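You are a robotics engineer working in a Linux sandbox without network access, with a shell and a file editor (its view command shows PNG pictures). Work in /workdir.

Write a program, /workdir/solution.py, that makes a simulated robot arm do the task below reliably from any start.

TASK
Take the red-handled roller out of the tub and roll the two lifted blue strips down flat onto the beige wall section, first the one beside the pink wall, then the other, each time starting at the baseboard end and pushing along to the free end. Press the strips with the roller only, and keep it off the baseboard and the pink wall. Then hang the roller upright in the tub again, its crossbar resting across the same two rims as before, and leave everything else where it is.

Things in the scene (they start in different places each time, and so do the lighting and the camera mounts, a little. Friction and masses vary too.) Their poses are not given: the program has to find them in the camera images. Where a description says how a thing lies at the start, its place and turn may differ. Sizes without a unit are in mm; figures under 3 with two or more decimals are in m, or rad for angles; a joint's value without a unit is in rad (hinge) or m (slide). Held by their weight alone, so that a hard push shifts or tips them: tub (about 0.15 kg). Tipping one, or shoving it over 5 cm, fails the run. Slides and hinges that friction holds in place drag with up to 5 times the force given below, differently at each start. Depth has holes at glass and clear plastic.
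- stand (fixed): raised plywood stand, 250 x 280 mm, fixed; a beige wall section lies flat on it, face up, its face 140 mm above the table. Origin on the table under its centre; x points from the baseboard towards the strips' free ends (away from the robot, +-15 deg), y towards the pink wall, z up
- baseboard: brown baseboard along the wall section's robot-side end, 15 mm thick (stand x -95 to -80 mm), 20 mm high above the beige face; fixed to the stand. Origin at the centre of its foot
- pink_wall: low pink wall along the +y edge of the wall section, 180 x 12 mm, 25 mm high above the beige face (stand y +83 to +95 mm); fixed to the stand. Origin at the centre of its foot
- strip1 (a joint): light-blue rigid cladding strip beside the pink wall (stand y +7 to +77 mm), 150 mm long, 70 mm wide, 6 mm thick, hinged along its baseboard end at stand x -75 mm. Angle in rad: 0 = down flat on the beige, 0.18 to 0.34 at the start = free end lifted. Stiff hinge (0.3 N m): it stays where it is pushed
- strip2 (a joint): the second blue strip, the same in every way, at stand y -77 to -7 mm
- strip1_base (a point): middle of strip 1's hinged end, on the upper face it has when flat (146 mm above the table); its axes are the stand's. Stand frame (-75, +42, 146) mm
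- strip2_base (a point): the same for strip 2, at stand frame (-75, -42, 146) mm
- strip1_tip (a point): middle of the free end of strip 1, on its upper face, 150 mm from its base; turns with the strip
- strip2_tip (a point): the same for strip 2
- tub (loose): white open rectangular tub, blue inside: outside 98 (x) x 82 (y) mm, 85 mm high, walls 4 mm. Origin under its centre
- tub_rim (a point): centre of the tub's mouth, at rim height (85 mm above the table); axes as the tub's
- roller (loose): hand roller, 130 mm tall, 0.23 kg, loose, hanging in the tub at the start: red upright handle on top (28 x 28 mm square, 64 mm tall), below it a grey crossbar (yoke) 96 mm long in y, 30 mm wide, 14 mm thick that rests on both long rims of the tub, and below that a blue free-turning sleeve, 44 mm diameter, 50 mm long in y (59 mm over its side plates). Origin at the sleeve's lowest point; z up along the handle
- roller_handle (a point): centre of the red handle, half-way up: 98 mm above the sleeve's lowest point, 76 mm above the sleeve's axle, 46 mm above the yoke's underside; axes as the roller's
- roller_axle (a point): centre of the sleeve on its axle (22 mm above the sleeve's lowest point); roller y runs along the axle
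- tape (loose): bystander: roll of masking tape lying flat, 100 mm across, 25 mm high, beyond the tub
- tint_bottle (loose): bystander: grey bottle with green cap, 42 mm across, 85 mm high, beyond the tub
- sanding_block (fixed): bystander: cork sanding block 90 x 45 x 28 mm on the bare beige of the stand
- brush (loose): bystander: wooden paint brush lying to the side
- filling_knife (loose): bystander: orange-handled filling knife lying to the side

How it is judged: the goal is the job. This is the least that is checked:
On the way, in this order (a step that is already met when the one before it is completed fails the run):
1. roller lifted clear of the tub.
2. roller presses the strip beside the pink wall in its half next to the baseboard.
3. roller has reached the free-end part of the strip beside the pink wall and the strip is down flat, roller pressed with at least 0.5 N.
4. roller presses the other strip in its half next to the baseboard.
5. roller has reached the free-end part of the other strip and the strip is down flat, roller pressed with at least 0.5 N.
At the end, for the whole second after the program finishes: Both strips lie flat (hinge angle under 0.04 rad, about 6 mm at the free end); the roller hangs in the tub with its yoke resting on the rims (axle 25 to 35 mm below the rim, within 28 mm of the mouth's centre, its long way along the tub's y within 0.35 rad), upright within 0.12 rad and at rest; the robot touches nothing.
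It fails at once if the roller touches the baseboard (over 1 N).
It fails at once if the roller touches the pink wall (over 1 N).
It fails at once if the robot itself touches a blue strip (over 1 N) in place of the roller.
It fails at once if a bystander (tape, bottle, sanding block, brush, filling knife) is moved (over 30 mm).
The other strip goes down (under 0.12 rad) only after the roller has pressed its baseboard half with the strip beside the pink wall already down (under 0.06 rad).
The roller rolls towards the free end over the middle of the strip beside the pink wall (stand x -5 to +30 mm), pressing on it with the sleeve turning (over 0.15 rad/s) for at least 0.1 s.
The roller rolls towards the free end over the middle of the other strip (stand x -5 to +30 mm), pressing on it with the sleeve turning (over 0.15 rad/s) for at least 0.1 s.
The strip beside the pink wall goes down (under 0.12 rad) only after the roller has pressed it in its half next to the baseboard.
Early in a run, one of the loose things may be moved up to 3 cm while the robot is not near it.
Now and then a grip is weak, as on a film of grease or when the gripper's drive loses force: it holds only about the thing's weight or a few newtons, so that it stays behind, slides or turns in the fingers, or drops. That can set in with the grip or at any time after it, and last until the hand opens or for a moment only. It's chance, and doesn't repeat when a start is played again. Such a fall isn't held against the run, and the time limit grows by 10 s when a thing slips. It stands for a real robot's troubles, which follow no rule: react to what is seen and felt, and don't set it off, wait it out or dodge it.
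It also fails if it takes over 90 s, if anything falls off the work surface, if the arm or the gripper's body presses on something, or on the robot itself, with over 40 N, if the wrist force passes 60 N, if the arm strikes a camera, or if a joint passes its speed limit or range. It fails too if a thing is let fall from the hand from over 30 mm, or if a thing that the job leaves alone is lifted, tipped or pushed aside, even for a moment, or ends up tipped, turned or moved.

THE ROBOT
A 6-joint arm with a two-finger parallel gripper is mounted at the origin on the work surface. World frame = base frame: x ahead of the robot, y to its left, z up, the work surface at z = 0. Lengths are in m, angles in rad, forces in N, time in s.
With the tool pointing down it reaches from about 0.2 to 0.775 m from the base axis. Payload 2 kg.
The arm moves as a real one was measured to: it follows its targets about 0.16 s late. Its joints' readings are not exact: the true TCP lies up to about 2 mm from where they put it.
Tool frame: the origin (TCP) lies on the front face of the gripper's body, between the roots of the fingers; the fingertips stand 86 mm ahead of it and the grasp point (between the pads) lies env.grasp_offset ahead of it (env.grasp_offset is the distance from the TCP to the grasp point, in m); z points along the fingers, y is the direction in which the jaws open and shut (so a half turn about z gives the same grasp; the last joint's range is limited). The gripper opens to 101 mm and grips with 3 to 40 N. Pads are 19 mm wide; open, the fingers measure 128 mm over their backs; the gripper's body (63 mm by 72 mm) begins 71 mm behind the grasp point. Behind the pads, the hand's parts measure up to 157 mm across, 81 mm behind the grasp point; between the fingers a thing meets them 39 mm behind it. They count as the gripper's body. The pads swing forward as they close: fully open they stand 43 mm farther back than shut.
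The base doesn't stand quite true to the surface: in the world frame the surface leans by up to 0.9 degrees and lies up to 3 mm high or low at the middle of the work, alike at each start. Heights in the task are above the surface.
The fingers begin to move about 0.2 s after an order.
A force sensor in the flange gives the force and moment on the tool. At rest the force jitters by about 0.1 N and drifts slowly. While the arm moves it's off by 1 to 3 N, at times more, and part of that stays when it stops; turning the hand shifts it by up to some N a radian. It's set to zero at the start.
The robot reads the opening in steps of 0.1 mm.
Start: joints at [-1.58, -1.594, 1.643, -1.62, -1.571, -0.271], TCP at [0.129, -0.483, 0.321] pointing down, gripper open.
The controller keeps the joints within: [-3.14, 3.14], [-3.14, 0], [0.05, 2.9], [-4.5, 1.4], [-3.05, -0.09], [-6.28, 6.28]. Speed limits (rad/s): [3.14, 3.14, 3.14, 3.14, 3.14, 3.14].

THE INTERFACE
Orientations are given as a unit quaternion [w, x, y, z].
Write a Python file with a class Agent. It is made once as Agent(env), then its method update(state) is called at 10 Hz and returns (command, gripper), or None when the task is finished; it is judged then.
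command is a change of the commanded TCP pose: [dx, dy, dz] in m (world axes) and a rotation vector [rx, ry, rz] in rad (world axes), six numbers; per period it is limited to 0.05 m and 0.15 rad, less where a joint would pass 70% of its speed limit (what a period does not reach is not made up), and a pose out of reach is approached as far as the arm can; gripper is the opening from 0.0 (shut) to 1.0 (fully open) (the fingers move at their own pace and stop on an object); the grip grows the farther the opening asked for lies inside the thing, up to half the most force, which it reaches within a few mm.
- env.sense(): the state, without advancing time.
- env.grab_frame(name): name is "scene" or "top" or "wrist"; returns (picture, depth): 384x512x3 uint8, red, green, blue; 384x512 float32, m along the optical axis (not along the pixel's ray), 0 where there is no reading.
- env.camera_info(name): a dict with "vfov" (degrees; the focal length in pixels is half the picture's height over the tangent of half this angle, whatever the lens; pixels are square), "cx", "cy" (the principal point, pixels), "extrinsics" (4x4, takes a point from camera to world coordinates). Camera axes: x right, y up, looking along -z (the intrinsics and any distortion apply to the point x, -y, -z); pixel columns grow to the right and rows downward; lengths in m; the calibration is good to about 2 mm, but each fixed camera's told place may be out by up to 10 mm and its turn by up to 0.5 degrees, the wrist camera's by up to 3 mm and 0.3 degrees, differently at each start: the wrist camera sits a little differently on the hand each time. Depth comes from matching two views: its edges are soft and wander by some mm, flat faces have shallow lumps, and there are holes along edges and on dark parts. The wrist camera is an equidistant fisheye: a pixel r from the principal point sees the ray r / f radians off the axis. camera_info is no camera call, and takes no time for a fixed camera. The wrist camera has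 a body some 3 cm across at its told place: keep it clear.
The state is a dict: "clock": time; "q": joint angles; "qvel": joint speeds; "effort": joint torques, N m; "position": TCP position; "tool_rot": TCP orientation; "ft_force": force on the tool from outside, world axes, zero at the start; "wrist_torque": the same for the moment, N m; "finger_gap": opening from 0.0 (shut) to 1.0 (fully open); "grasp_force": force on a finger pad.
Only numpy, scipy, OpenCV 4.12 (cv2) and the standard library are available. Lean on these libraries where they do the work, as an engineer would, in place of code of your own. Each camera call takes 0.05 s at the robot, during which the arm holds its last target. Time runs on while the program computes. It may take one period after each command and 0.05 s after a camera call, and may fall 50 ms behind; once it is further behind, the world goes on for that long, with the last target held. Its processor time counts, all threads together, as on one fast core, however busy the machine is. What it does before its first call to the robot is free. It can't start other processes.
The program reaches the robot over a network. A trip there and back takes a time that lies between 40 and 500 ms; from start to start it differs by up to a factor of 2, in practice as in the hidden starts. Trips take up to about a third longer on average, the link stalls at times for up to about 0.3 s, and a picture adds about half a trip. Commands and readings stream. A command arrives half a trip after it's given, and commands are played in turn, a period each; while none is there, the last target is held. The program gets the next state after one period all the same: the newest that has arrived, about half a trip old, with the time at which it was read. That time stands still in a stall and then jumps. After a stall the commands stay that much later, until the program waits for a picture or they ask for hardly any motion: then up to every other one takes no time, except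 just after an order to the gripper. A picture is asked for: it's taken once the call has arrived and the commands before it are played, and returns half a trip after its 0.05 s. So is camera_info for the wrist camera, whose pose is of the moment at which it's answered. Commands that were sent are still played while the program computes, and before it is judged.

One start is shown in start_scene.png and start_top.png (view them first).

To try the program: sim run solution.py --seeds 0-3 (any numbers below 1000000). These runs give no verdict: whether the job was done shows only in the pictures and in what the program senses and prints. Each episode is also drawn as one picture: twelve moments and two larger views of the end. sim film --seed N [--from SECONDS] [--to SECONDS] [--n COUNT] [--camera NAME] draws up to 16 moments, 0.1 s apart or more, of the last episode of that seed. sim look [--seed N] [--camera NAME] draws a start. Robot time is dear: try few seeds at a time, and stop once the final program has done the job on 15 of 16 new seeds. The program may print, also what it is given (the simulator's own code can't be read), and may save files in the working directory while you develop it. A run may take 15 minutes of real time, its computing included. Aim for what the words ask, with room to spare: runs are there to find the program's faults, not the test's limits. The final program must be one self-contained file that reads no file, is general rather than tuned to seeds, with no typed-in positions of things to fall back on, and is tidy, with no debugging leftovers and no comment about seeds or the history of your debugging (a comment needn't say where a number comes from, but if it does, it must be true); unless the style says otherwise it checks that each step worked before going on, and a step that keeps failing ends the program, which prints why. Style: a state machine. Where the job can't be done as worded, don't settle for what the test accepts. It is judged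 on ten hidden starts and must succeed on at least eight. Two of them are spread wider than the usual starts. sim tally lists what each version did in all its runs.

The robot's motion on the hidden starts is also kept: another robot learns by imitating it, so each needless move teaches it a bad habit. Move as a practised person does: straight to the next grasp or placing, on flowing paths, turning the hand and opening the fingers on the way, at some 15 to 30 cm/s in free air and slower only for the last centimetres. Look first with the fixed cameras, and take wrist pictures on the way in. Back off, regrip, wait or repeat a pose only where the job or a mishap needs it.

View /workdir/start_scene.png

View /workdir/start_top.png

```bash
cd /workdir; ls -la; sim --help; sim run --help; sim film --help; sim look --help; nproc; python3 -c "import numpy,scipy,cv2,sys;print(numpy.__version__,scipy.__version__,cv2.__version__,sys.version)"; python3 -c "import matplotlib"
```

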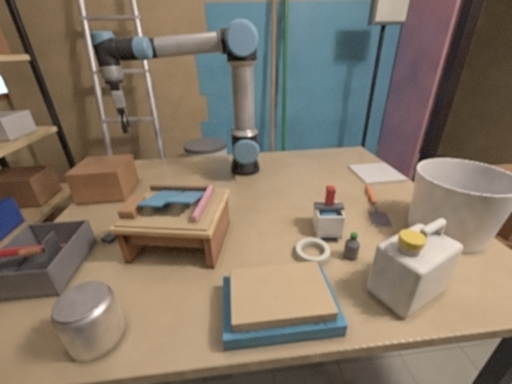

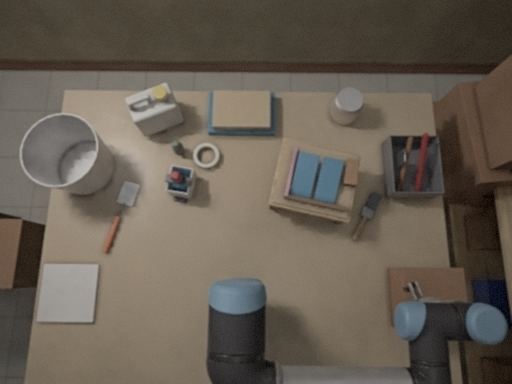

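```text
total 504
drwxr-xr-x  3 agent agent   4096 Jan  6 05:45 .
drwxr-xr-x 23 root  root    4096 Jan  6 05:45 ..
drwxr-xr-x  2 agent agent   4096 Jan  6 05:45 pics
-rw-r--r--  1 agent agent 250351 Jan  1  1970 start_scene.png
-rw-r--r--  1 agent agent 247275 Jan  1  1970 start_top.png
usage: sim [-h] {run,look,film,tally} ...

positional arguments:
  {run,look,film,tally}

options:
  -h, --help            show this help message and exit
usage: sim run [-h] [--seeds SEEDS] [--film] program

positional arguments:
  program

options:
  -h, --help     show this help message and exit
  --seeds SEEDS
  --film
usage: sim film [-h] [--seed SEED] [--from START] [--to STOP] [--n N]
                [--camera CAMERA]

options:
  -h, --help       show this help message and exit
  --seed SEED
  --from START
  --to STOP
  --n N
  --camera CAMERA
usage: sim look [-h] [--seed SEED] [--camera CAMERA]

options:
  -h, --help       show this help message and exit
  --seed SEED
  --camera CAMERA
4
2.3.5 1.16.1 4.12.0 3.13.15 (main, Aug  5 2026, 12:25:43) [GCC 15.3.0]
Traceback (most recent call last):
  File "<string>", line 1, in <module>
    import matplotlib
ModuleNotFoundError: No module named 'matplotlib'
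```

```bash
cd /workdir; mkdir -p dev; cat > dev/cap.py <<'E'
import numpy as np, pickle, time, os
class Agent:
    def __init__(s, env):
        s.env=env
    def update(s, st):
        e=s.env; d={'st':st}
        for n in ('top','scene','wrist'):
            d[n]=(*e.grab_frame(n), e.camera_info(n))
            print(n, e.sense()['clock'])
        print(st, e.grasp_offset, [a for a in dir(e) if not a.startswith('_')])
        for n in ('top','scene','wrist'): print(d[n][2])
        i=0
        while os.path.exists(f'/workdir/dev/cap{i}.pkl'): i+=1
        pickle.dump(d,open(f'/workdir/dev/cap{i}.pkl','wb'))
        return None
E
sim run dev/cap.py --seeds 0-1; ls dev pics
```

```text
seed 0: ran (2.53 s)
  peaks (forces smoothed over 0.04 s; joint_speed as a share of its limit): {'wrist_N': 0.02, 'joint_speed': 0.0}
  printed:
    top 0.2417
    scene 0.5917
    wrist 1.1417
    {'clock': 0.0, 'q': array([-1.580304, -1.5939  ,  1.6434  , -1.6203  , -1.5708  , -0.271308]), 'qvel': array([ 0.00138103, -0.00076722, -0.00277958, -0.00122035, -0.00214182,
            0.0001167 ]), 'effort': array([-2.82964407e-01, -2.09282574e+01, -2.25512499e+01, -2.42859783e+00,
           -9.77863686e-04,  2.23896408e-03]), 'position': array([ 0.12941323, -0.4829548 ,  0.32119387]), 'tool_rot': array([ 2.57178774e-06,  7.93353626e-01, -6.08761057e-01, -3.63490962e-07]), 'ft_force': array([0., 0., 0.]), 'wrist_torque': array([-6.40903719e-05, -9.01772008e-04,  5.45491266e-04]), 'grasp_force': 0.0, 'finger_gap': 0.999751984126984} 0.0712 ['Unreachable', 'camera_info', 'grab_frame', 'grasp_offset', 'sense']
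    {'vfov': 55.29942895888666, 'cx': 251.0266569457888, 'cy': 190.69639566442018, 'extrinsics': array([[-0.02563428,  0.97357288, -0.2269333 ,  0.22459391],
           [-0.99954859, -0.02851996, -0.00944572, -0.03911215],
           [-0.01566823,  0.22658873,  0.97386449,  1.34638456],
           [ 0.        ,  0.        ,  0.        ,  1.        ]])}
    {'vfov': 72.55783680867755, 'cx': 255.572978149122, 'cy': 188.87967823965081, 'extrinsics': array([[ 0.06030444, -0.49523064,  0.86666602,  1.22942172],
           [ 0.99793967,  0.01085892, -0.06323373, -0.06633247],
           [ 0.02190422,  0.86869367,  0.49486514,  0.55323685],
           [ 0.        ,  0.        ,  0.        ,  1.        ]])}
    {'vfov': 65.70646984690485, 'cx': 253.66436855777718, 'cy': 191.68741080505012, 'extrinsics': array([[-9.65970027e-01,  2.40105225e-01,  9.61841366e-02,
             1.38175674e-01],
           [-2.58653806e-01, -8.96207472e-01, -3.60430820e-01,
            -5.68588947e-01],
           [-3.40381306e-04, -3.73043762e-01,  9.27813686e-01,
             4.08882999e-01],
           [ 0.00000000e+00,  0.00000000e+00,  0.00000000e+00,
             1.00000000e+00]])}
seed 1: ran (2.28 s)
  peaks (forces smoothed over 0.04 s; joint_speed as a share of its limit): {'wrist_N': 0.02, 'joint_speed': 0.0}
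  printed:
    top 0.2
    scene 0.475
    wrist 0.9
    {'clock': 0.0, 'q': array([-1.580304, -1.5939  ,  1.6434  , -1.6203  , -1.5708  , -0.271296]), 'qvel': array([-0.00044255,  0.00051828, -0.00239064, -0.00023258,  0.00293263,
            0.00241763]), 'effort': array([-2.81742702e-01, -2.09356451e+01, -2.25484615e+01, -2.42776117e+00,
            5.24767083e-03,  5.23180611e-03]), 'position': array([ 0.12941323, -0.4829548 ,  0.32119387]), 'tool_rot': array([ 2.57178992e-06,  7.93349974e-01, -6.08765817e-01, -3.63475531e-07]), 'ft_force': array([0., 0., 0.]), 'wrist_torque': array([0.01045205, 0.00696763, 0.00393845]), 'grasp_force': 0.0, 'finger_gap': 0.999751984126984} 0.0712 ['Unreachable', 'camera_info', 'grab_frame', 'grasp_offset', 'sense']
    {'vfov': 55.29942895888666, 'cx': 251.0266569457888, 'cy': 190.69639566442018, 'extrinsics': array([[-0.03692266,  0.97150267, -0.23413519,  0.20207373],
           [-0.99898945, -0.04189179, -0.01628392, -0.02726201],
           [-0.02562821,  0.23329734,  0.97206766,  1.36433899],
           [ 0.        ,  0.        ,  0.        ,  1.        ]])}
    {'vfov': 72.55783680867755, 'cx': 255.572978149122, 'cy': 188.87967823965081, 'extrinsics': array([[ 0.09779994, -0.4650559 ,  0.87986259,  1.23410399],
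           [ 0.99492295,  0.02460063, -0.09758653, -0.08602902],
           [ 0.02373802,  0.88493944,  0.46510073,  0.5107897 ],
           [ 0.        ,  0.        ,  0.        ,  1.        ]])}
    {'vfov': 65.70646984690485, 'cx': 253.66436855777718, 'cy': 191.68741080505012, 'extrinsics': array([[-9.65970018e-01,  2.40105259e-01,  9.61841451e-02,
             1.38174084e-01],
           [-2.58653840e-01, -8.96207377e-01, -3.60431031e-01,
            -5.68589437e-01],
           [-3.40445507e-04, -3.73043968e-01,  9.27813603e-01,
             4.08884808e-01],
           [ 0.00000000e+00,  0.00000000e+00,  0.00000000e+00,
             1.00000000e+00]])}
2 run
dev:
cap.py
cap0.pkl
cap1.pkl

pics:
```

```bash
cd /workdir; sim run dev/cap.py --seeds 2-9 >/dev/null; ls dev pics; cat > dev/v.py <<'E'
import pickle,cv2,numpy as np,sys
def cloud(dep,ci,fish=False):
    h,w=dep.shape;f=h/2/np.tan(np.radians(ci['vfov'])/2)
    u,v=np.meshgrid(np.arange(w),np.arange(h))
    x=(u-ci['cx'])/f;y=(v-ci['cy'])/f
    if fish:
        r=np.hypot(x,y)+1e-9;k=np.tan(r)/r;x=x*k;y=y*k
    P=np.stack([x*dep,-y*dep,-dep],-1);E=ci['extrinsics']
    return P@E[:3,:3].T+E[:3,3]
if __name__=='__main__':
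  d=pickle.load(open(f'dev/cap{sys.argv[1]}.pkl','rb'))
  rows=[]
  for n in ('top','scene','wrist'):
    im,dep,ci=d[n];P=cloud(dep,ci,n=='wrist')
    z=cv2.applyColorMap(np.clip((P[...,2]+.02)/.22*255,0,255).astype(np.uint8),cv2.COLORMAP_TURBO);z[dep==0]=0
    rows.append(np.hstack([im[...,::-1],z]))
  cv2.imwrite('dev/o.png',cv2.resize(np.vstack(rows),None,fx=1.5,fy=1.5))
  t=[];s=[]
  for i in range(10):
    d=pickle.load(open(f'dev/cap{i}.pkl','rb'));t.append(d['top'][0][...,::-1])
  cv2.imwrite('dev/o2.png',np.vstack([np.hstack(t[i:i+3]) for i in (1,4,7)]))
E
python3 dev/v.py 0
```

View /workdir/dev/o.png

View /workdir/dev/o2.png

```text
dev:
cap.py
cap0.pkl
cap1.pkl
cap2.pkl
cap3.pkl
cap4.pkl
cap5.pkl
cap6.pkl
cap7.pkl
cap8.pkl
cap9.pkl

pics:
```

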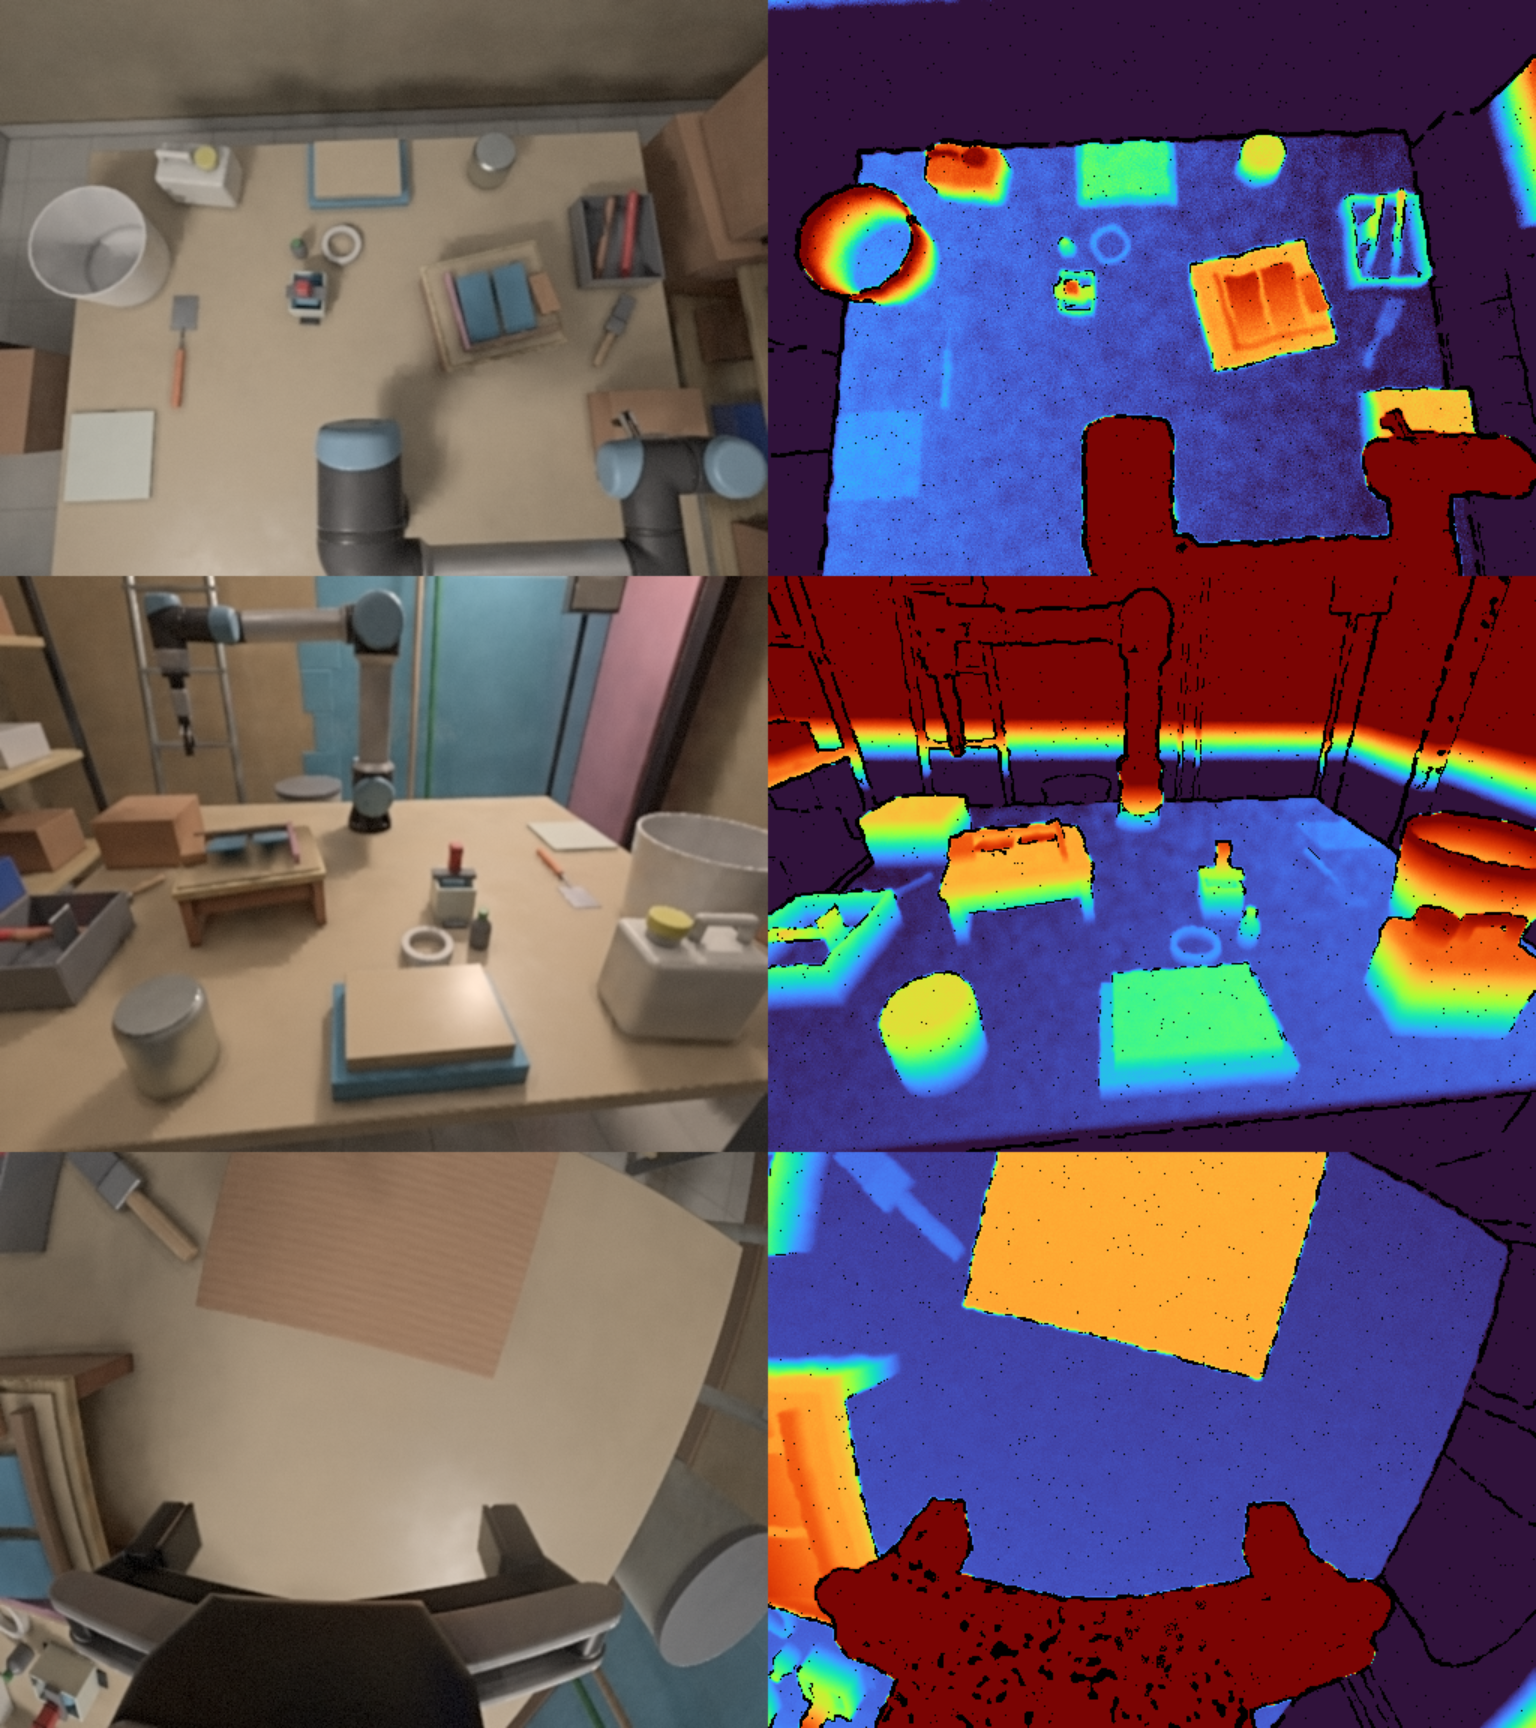

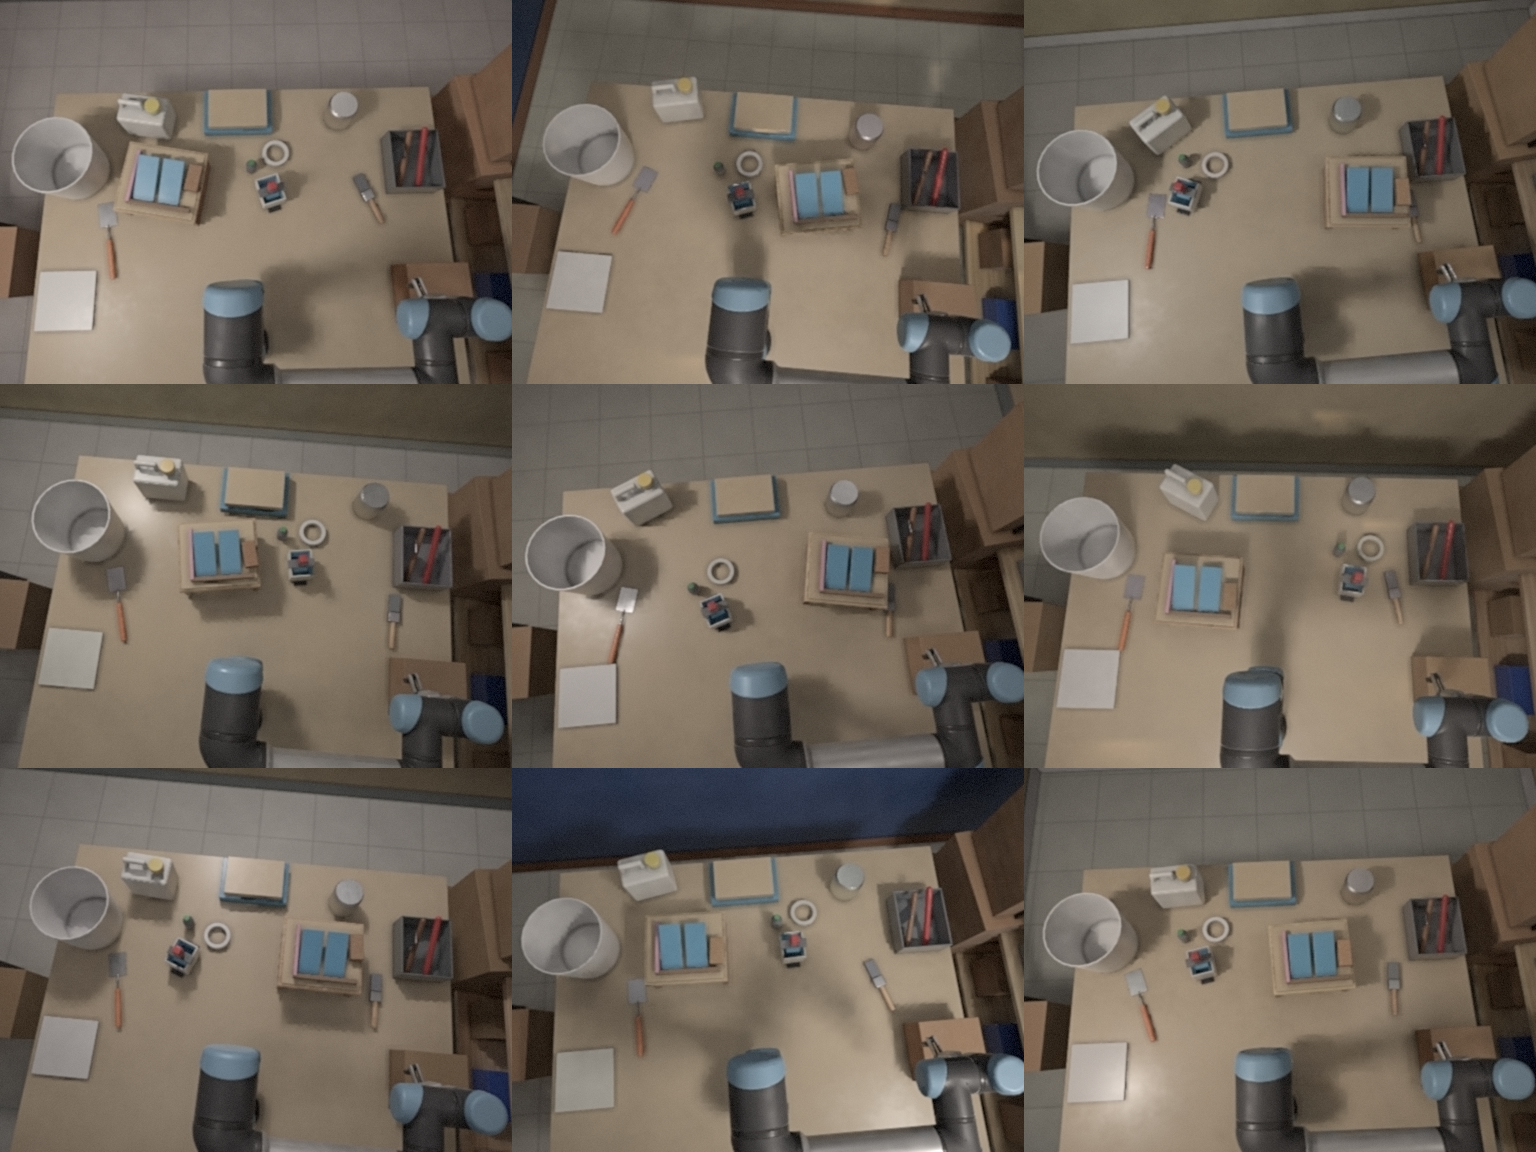

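```bash
cd /workdir; cat > dev/a.py <<'E'
import pickle,cv2,numpy as np,sys
from v import cloud
np.set_printoptions(precision=4,suppress=True,linewidth=200)
def plane(P,m):
    Q=P[m][::5];k=abs(Q[:,2])<.03
    for t in(.015,.008,.005,.004):
        c=np.linalg.lstsq(np.c_[Q[k,0]-.5,Q[k,1],np.ones(k.sum())],Q[k,2],rcond=None)[0]
        r=Q[:,2]-np.c_[Q[:,0]-.5,Q[:,1],np.ones(len(Q))]@c;k=abs(r)<t
    return c,r[k].std()
T=[]
for i in range(10):
    d=pickle.load(open(f'dev/cap{i}.pkl','rb'))
    for n in('scene','wrist','top'):
        im,dep,ci=d[n];P=cloud(dep,ci,n=='wrist');c,s=plane(P,(dep>0)&(abs(P[...,1])<.7)&(P[...,0]>0)&(P[...,0]<.9));print(n,c,round(s,4),end=' ')
    print(d['st']['clock'])
    H=P[...,2]-(c[0]*(P[...,0]-.5)+c[1]*P[...,1]+c[2]);hsv=cv2.cvtColor(im,cv2.COLOR_RGB2HSV)
    ok=(dep>0)&(H>.11)&(H<.22)&(P[...,0]>.2)
    for nm,m in(('red',((hsv[...,0]<7)|(hsv[...,0]>172))&(hsv[...,1]>110)),('blue',(hsv[...,0]>88)&(hsv[...,0]<115)&(hsv[...,1]>50))):
        n,l,s,ce=cv2.connectedComponentsWithStats((m&ok).astype(np.uint8))
        for j in range(1,n):
            if s[j,4]>8:
                print('   ',nm,s[j,4],np.median(P[l==j],0),np.percentile(H[l==j],[10,50,90]),np.median(hsv[l==j],0))
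                if nm=='red' and np.percentile(H[l==j],90)>.14 and len(T)==i:
                    u,v=ce[j].astype(int);a=im[v-25:v+35,u-30:u+30,::-1];z=cv2.applyColorMap(np.clip(H/.18*255,0,255).astype(np.uint8),cv2.COLORMAP_TURBO);z[dep==0]=0
                    T.append(cv2.resize(np.vstack([a,z[v-25:v+35,u-30:u+30]]),None,fx=5,fy=5,interpolation=cv2.INTER_NEAREST))
cv2.imwrite('dev/o.png',np.vstack([np.hstack(T[:5]),np.hstack(T[5:])]))
E
python3 dev/a.py
```

View /workdir/dev/o.png

```text
scene [ 0.0037  0.0176 -0.0035] 0.0015 wrist [0.0014 0.0164 0.0029] 0.0009 top [ 0.0021  0.021  -0.0012] 0.0021 0.0
    red 62 [ 0.6886 -0.6263  0.111 ] [0.1144 0.125  0.1406] [  1. 121. 140.]
    red 29 [0.4979 0.1583 0.162 ] [0.1552 0.1597 0.1637] [  1. 120. 159.]
    blue 1793 [ 0.4456 -0.2712  0.1577] [0.1499 0.1649 0.1824] [100.  89. 112.]
scene [-0.0038  0.0192  0.0131] 0.0014 wrist [0.0044 0.0174 0.0075] 0.0009 top [0.0027 0.0154 0.0079] 0.0021 0.0
    red 66 [ 0.6929 -0.6436  0.1218] [0.1144 0.1232 0.1365] [  1.  127.5 119. ]
    red 27 [ 0.512  -0.0976  0.1693] [0.1576 0.1629 0.1668] [  0. 122. 143.]
    blue 1511 [0.552  0.2787 0.1787] [0.1507 0.1664 0.182 ] [101.  62. 174.]
scene [-0.0021  0.0138  0.0097] 0.0015 wrist [0.0014 0.0169 0.0005] 0.0009 top [ 0.001   0.014  -0.0026] 0.0021 0.0
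    red 39 [ 0.685  -0.6406  0.109 ] [0.1132 0.1204 0.1344] [  1. 118. 112.]
    red 21 [0.4875 0.0724 0.1606] [0.1575 0.1622 0.1655] [  1. 121. 102.]
    blue 801 [ 0.5046 -0.2377  0.1598] [0.1502 0.1658 0.1792] [100.  84. 149.]
    blue 808 [ 0.4904 -0.1562  0.1605] [0.1503 0.1653 0.1809] [101.  80. 147.]
scene [-0.0012  0.0098  0.0054] 0.0015 wrist [ 0.0004  0.0146 -0.0023] 0.0009 top [ 0.0037  0.014  -0.0097] 0.0021 0.0
    red 53 [ 0.6899 -0.6475  0.11  ] [0.1155 0.128  0.1371] [  1. 128. 113.]
    red 34 [0.5369 0.2962 0.1527] [0.1455 0.1582 0.1621] [  0.5 120.  128. ]
    blue 1891 [ 0.4638 -0.3406  0.1485] [0.1477 0.1631 0.1806] [101.  83. 135.]
scene [ 0.0048  0.0104 -0.0029] 0.0015 wrist [0.0023 0.0169 0.0045] 0.0009 top [0.0027 0.0086 0.0047] 0.0021 0.0
    red 70 [ 0.6974 -0.6476  0.1238] [0.1154 0.1242 0.138 ] [  1. 132. 106.]
    red 24 [ 0.5471 -0.1765  0.1645] [0.1537 0.1612 0.1659] [  0. 116. 131.]
    blue 1691 [0.5449 0.1201 0.1668] [0.1491 0.1611 0.1784] [101.  84. 141.]
scene [ 0.0029  0.0214 -0.0023] 0.0014 wrist [-0.0016  0.0141 -0.001 ] 0.0009 top [0.0078 0.0153 0.0139] 0.0021 0.0
    red 56 [ 0.7006 -0.6388  0.1305] [0.1134 0.1248 0.1371] [  1.  128.5 102. ]
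    red 11 [0.4092 0.1527 0.1764] [0.1584 0.1608 0.1678] [  1. 113. 129.]
    blue 1810 [ 0.5037 -0.3184  0.1676] [0.1466 0.1587 0.1711] [101.  87. 124.]
scene [0.0063 0.0139 0.0042] 0.0014 wrist [0.0018 0.017  0.0037] 0.0009 top [0.0049 0.007  0.0022] 0.0021 0.0
    red 45 [ 0.6915 -0.6438  0.1186] [0.1128 0.12   0.1339] [  2. 114. 115.]
    red 14 [ 0.5049 -0.3068  0.1605] [0.1588 0.1604 0.1654] [  2.  113.  140.5]
    blue 799 [0.4514 0.2713 0.1729] [0.1515 0.169  0.1868] [100.  75. 157.]
    blue 802 [0.449  0.1876 0.1624] [0.1492 0.1591 0.1694] [100.  78. 153.]
scene [-0.0025  0.0156  0.0064] 0.0014 wrist [-0.001   0.0181  0.0011] 0.0009 top [ 0.0094  0.0123 -0.001 ] 0.0021 0.0
    red 69 [ 0.6937 -0.644   0.1223] [0.114  0.1295 0.1402] [  1. 135. 106.]
    red 33 [0.4973 0.2448 0.1589] [0.1464 0.157  0.1612] [  0. 119. 138.]
    blue 1786 [ 0.5373 -0.2431  0.1629] [0.1499 0.1665 0.1828] [101.  95. 129.]
scene [ 0.0074  0.0069 -0.0041] 0.0014 wrist [-0.0024  0.0154  0.0001] 0.0009 top [0.0035 0.0134 0.0069] 0.0021 0.0
    red 44 [ 0.6853 -0.6426  0.1234] [0.1143 0.1244 0.1383] [  1. 120. 127.]
    red 17 [ 0.556  -0.1486  0.1657] [0.1579 0.1606 0.1637] [  0. 117. 153.]
    blue 1857 [0.567 0.233 0.172] [0.1481 0.1618 0.1776] [100.  90. 148.]
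scene [0.005  0.0197 0.0003] 0.0014 wrist [0.0005 0.0119 0.0012] 0.0009 top [0.005  0.0126 0.004 ] 0.0021 0.0
    red 67 [ 0.6985 -0.6359  0.1206] [0.1127 0.1236 0.1389] [  2. 120. 109.]
    red 29 [0.5312 0.2533 0.1666] [0.1474 0.1591 0.1625] [  1. 117. 128.]
    blue 1786 [ 0.5192 -0.1453  0.1659] [0.1488 0.1637 0.1803] [100.  84. 139.]
```

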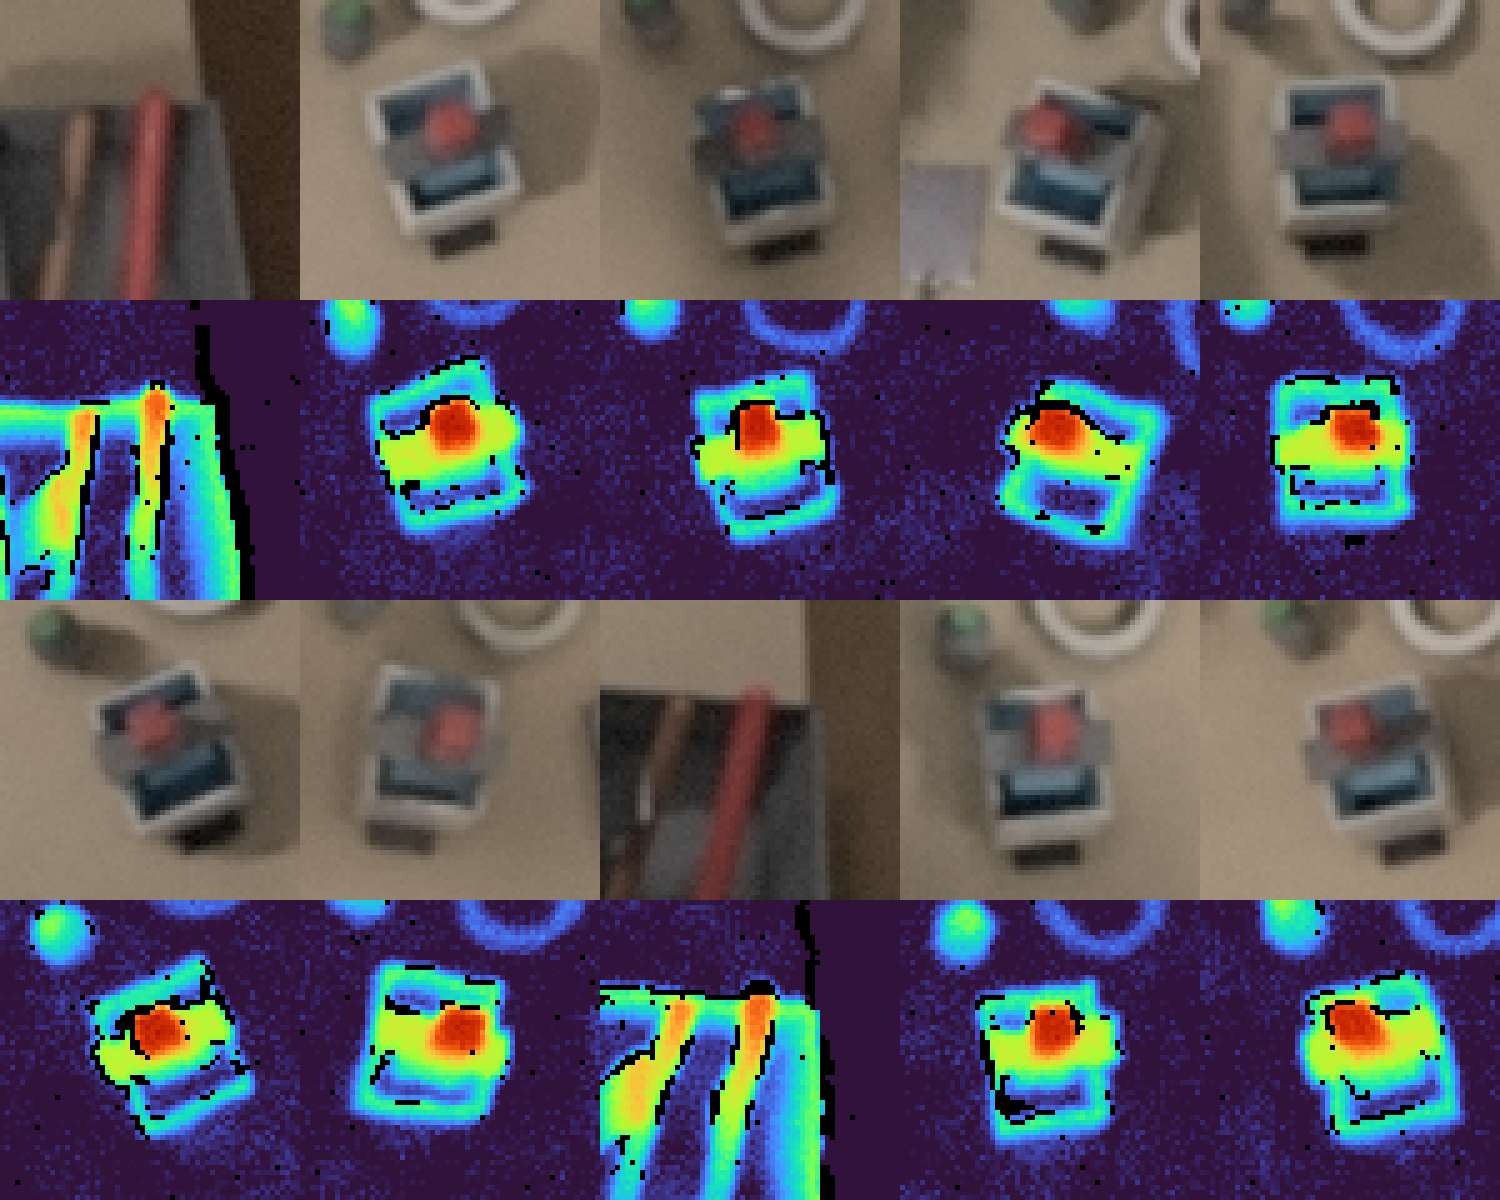

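```bash
cd /workdir; cat > dev/probe.py <<'E'
import numpy as np, pickle, os, cv2
from scipy.spatial.transform import Rotation as Rot
np.set_printoptions(precision=4,suppress=True,linewidth=200)
def cloud(dep,ci,fish=False):
    h,w=dep.shape;f=h/2/np.tan(np.radians(ci['vfov'])/2)
    u,v=np.meshgrid(np.arange(w),np.arange(h))
    x=(u-ci['cx'])/f;y=(v-ci['cy'])/f
    if fish:
        r=np.hypot(x,y)+1e-9;k=np.tan(r)/r;x=x*k;y=y*k
    P=np.stack([x*dep,-y*dep,-dep],-1);E=ci['extrinsics']
    return P@E[:3,:3].T+E[:3,3]
def plane(P,m):
    Q=P[m][::9];k=abs(Q[:,2])<.03
    for t in(.015,.008,.005,.004):
        c=np.linalg.lstsq(np.c_[Q[k,0],Q[k,1],np.ones(k.sum())],Q[k,2],rcond=None)[0]
        r=Q[:,2]-np.c_[Q[:,0],Q[:,1],np.ones(len(Q))]@c;k=abs(r)<t
    return c
def yawof(xy):
    (c,s,a)=cv2.minAreaRect((xy*1000).astype(np.float32));return np.array(c)/1000,(np.radians(a)+np.pi/4)%(np.pi/2)-np.pi/4
def TR(yaw): return Rot.from_rotvec([.0157,0,0])*Rot.from_rotvec([0,0,yaw])*Rot.from_matrix([[0,-1,0],[-1,0,0],[0,0,-1]])
class Agent:
    def __init__(s, env):
        s.env=env;s.g=s.run();s.log=[];s.pics=[];s.grip=1.
    def update(s, st):
        s.st=st
        if not s.log: s.p=st['position'].copy();s.R=Rot.from_quat(st['tool_rot'],scalar_first=True)
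        s.log.append((st,s.p.copy(),s.grip))
        try: p,R=next(s.g)
        except StopIteration:
            i=0
            while os.path.exists(f'/workdir/dev/pr{i}.pkl'): i+=1
            pickle.dump((s.log,s.pics),open(f'/workdir/dev/pr{i}.pkl','wb'));return None
        c=np.r_[p-s.p,(R*s.R.inv()).as_rotvec()];s.p=np.array(p);s.R=R
        return c,s.grip
    def move(s,p,R=None,v=.2):
        R=s.R if R is None else R;p0,R0=s.p,s.R;n=max(4,int(np.linalg.norm(p-p0)/v*12));w=(R*R0.inv()).as_rotvec()
        for i in range(1,n+1):
            t=i/n;t=t*t*(3-2*t);yield p0+(p-p0)*t,Rot.from_rotvec(w*t)*R0
    def wait(s,n):
        for i in range(n): yield s.p,s.R
    def pic(s,n='wrist'):
        a=s.env.sense();im,dep=s.env.grab_frame(n);b=s.env.sense();ci=s.env.camera_info(n);s.pics.append((n,im,dep,ci,a,b,s.env.sense(),s.p.copy()))
        P=cloud(dep,ci,n=='wrist');return P,cv2.cvtColor(im,cv2.COLOR_RGB2HSV),dep>0
    def run(s):
        P,hsv,ok=s.pic('top');c=plane(P,ok&(abs(P[...,1])<.7)&(P[...,0]>0)&(P[...,0]<.9));H=P[...,2]-P[...,:2]@c[:2]-c[2]
        ok&=(abs(P[...,1])<.5)&(P[...,0]>.25)
        red=lambda hsv:((hsv[...,0]<7)|(hsv[...,0]>172))&(hsv[...,1]>105)
        blue=lambda hsv:(hsv[...,0]>88)&(hsv[...,0]<115)&(hsv[...,1]>40)
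        h=np.median(P[ok&red(hsv)&(H>.15)&(H<.18)],0)
        _,ty=yawof(P[ok&(H>.07)&(H<.11)&(np.linalg.norm(P[...,:2]-h[:2],axis=-1)<.07)][:,:2])
        sc,sy=yawof(P[ok&blue(hsv)&(H>.14)&(H<.21)][:,:2]);print(h,ty,sc,sy)
        s.grip=.65
        yield from s.move(np.r_[h[:2],.32],TR(ty));s.pic();yield from s.wait(3)
        P,hsv,ok=s.pic();m=ok&red(hsv)&(np.linalg.norm(P[...,:2]-h[:2],axis=-1)<.06);top=np.percentile(P[m][:,2],85);m&=P[...,2]>top-.004
        hc,_=yawof(P[m][:,:2]);print(hc,top)
        yield from s.move(np.r_[hc,top-.030+.0712],v=.1);yield from s.wait(3);s.pic()
        s.grip=0;yield from s.wait(14);s.pic();p0=s.p.copy()
        yield from s.move(p0+[0,0,.1]);yield from s.wait(3);s.pic()
        ex=np.array([np.cos(sy),np.sin(sy)]);ey=np.array([-ex[1],ex[0]]);z0=.0157*sc[1]+.146+.171
        yield from s.move(np.r_[p0[:2],z0+.08])
        a=sc-.035*ex+.04*ey
        yield from s.move(np.r_[a,z0+.08],TR(sy));yield from s.wait(3);s.pic()
        yield from s.move(np.r_[a,z0+.035],TR(sy));yield from s.wait(3);s.pic()
        yield from s.move(np.r_[a,z0+.022]);yield from s.wait(5);f0=s.st['ft_force'][2]
        for i in range(70):
            if s.st['ft_force'][2]-f0>14 or s.p[2]<z0-.012:break
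            yield s.p-[0,0,.0005],s.R
        yield from s.wait(8);s.pic()
        for i in range(50):
            f=s.st['ft_force'][2]-f0
            yield s.p+np.r_[ex*.002,np.clip((f-12)*.00005,-.0006,.001)],s.R
        yield from s.wait(5);s.pic()
        yield from s.move(s.p+[0,0,.06]);yield from s.wait(3);s.pic()
        yield from s.move(np.r_[p0[:2],s.p[2]],TR(ty));yield from s.move(p0+[0,0,.08]);yield from s.wait(3);s.pic()
        yield from s.move(p0,v=.06);yield from s.wait(4);s.grip=.65;yield from s.wait(10);yield from s.move(p0+[0,0,.08]);s.pic()
E
sim run dev/probe.py --seeds 0-1; ls pics; cat > dev/b.py <<'E'
import pickle,sys,numpy as np,cv2
from v import cloud
np.set_printoptions(precision=4,suppress=True,linewidth=200)
log,pics=pickle.load(open(f'dev/pr{sys.argv[1]}.pkl','rb'))
for st,p,g in log[20:]: print('%.2f'%st['clock'],(p*1000).round(1),(st['position']*1000).round(1),st['ft_force'].round(1),st['wrist_torque'].round(2),g,round(st['finger_gap'],3),round(st['grasp_force'],1))
T=[]
for n,im,dep,ci,a,b,c,p in pics[1:]:
    print(a['clock'],b['clock'],c['clock'],a['position']-p,b['position']-p,c['position']-p)
    T.append(im[...,::-1])
T=T[1:]
while len(T)%3:T.append(T[0]*0)
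cv2.imwrite('dev/o.png',np.vstack([np.hstack(T[i:i+3]) for i in range(0,len(T),3)]))
E
python3 dev/b.py 0 | cut -c1-130
```

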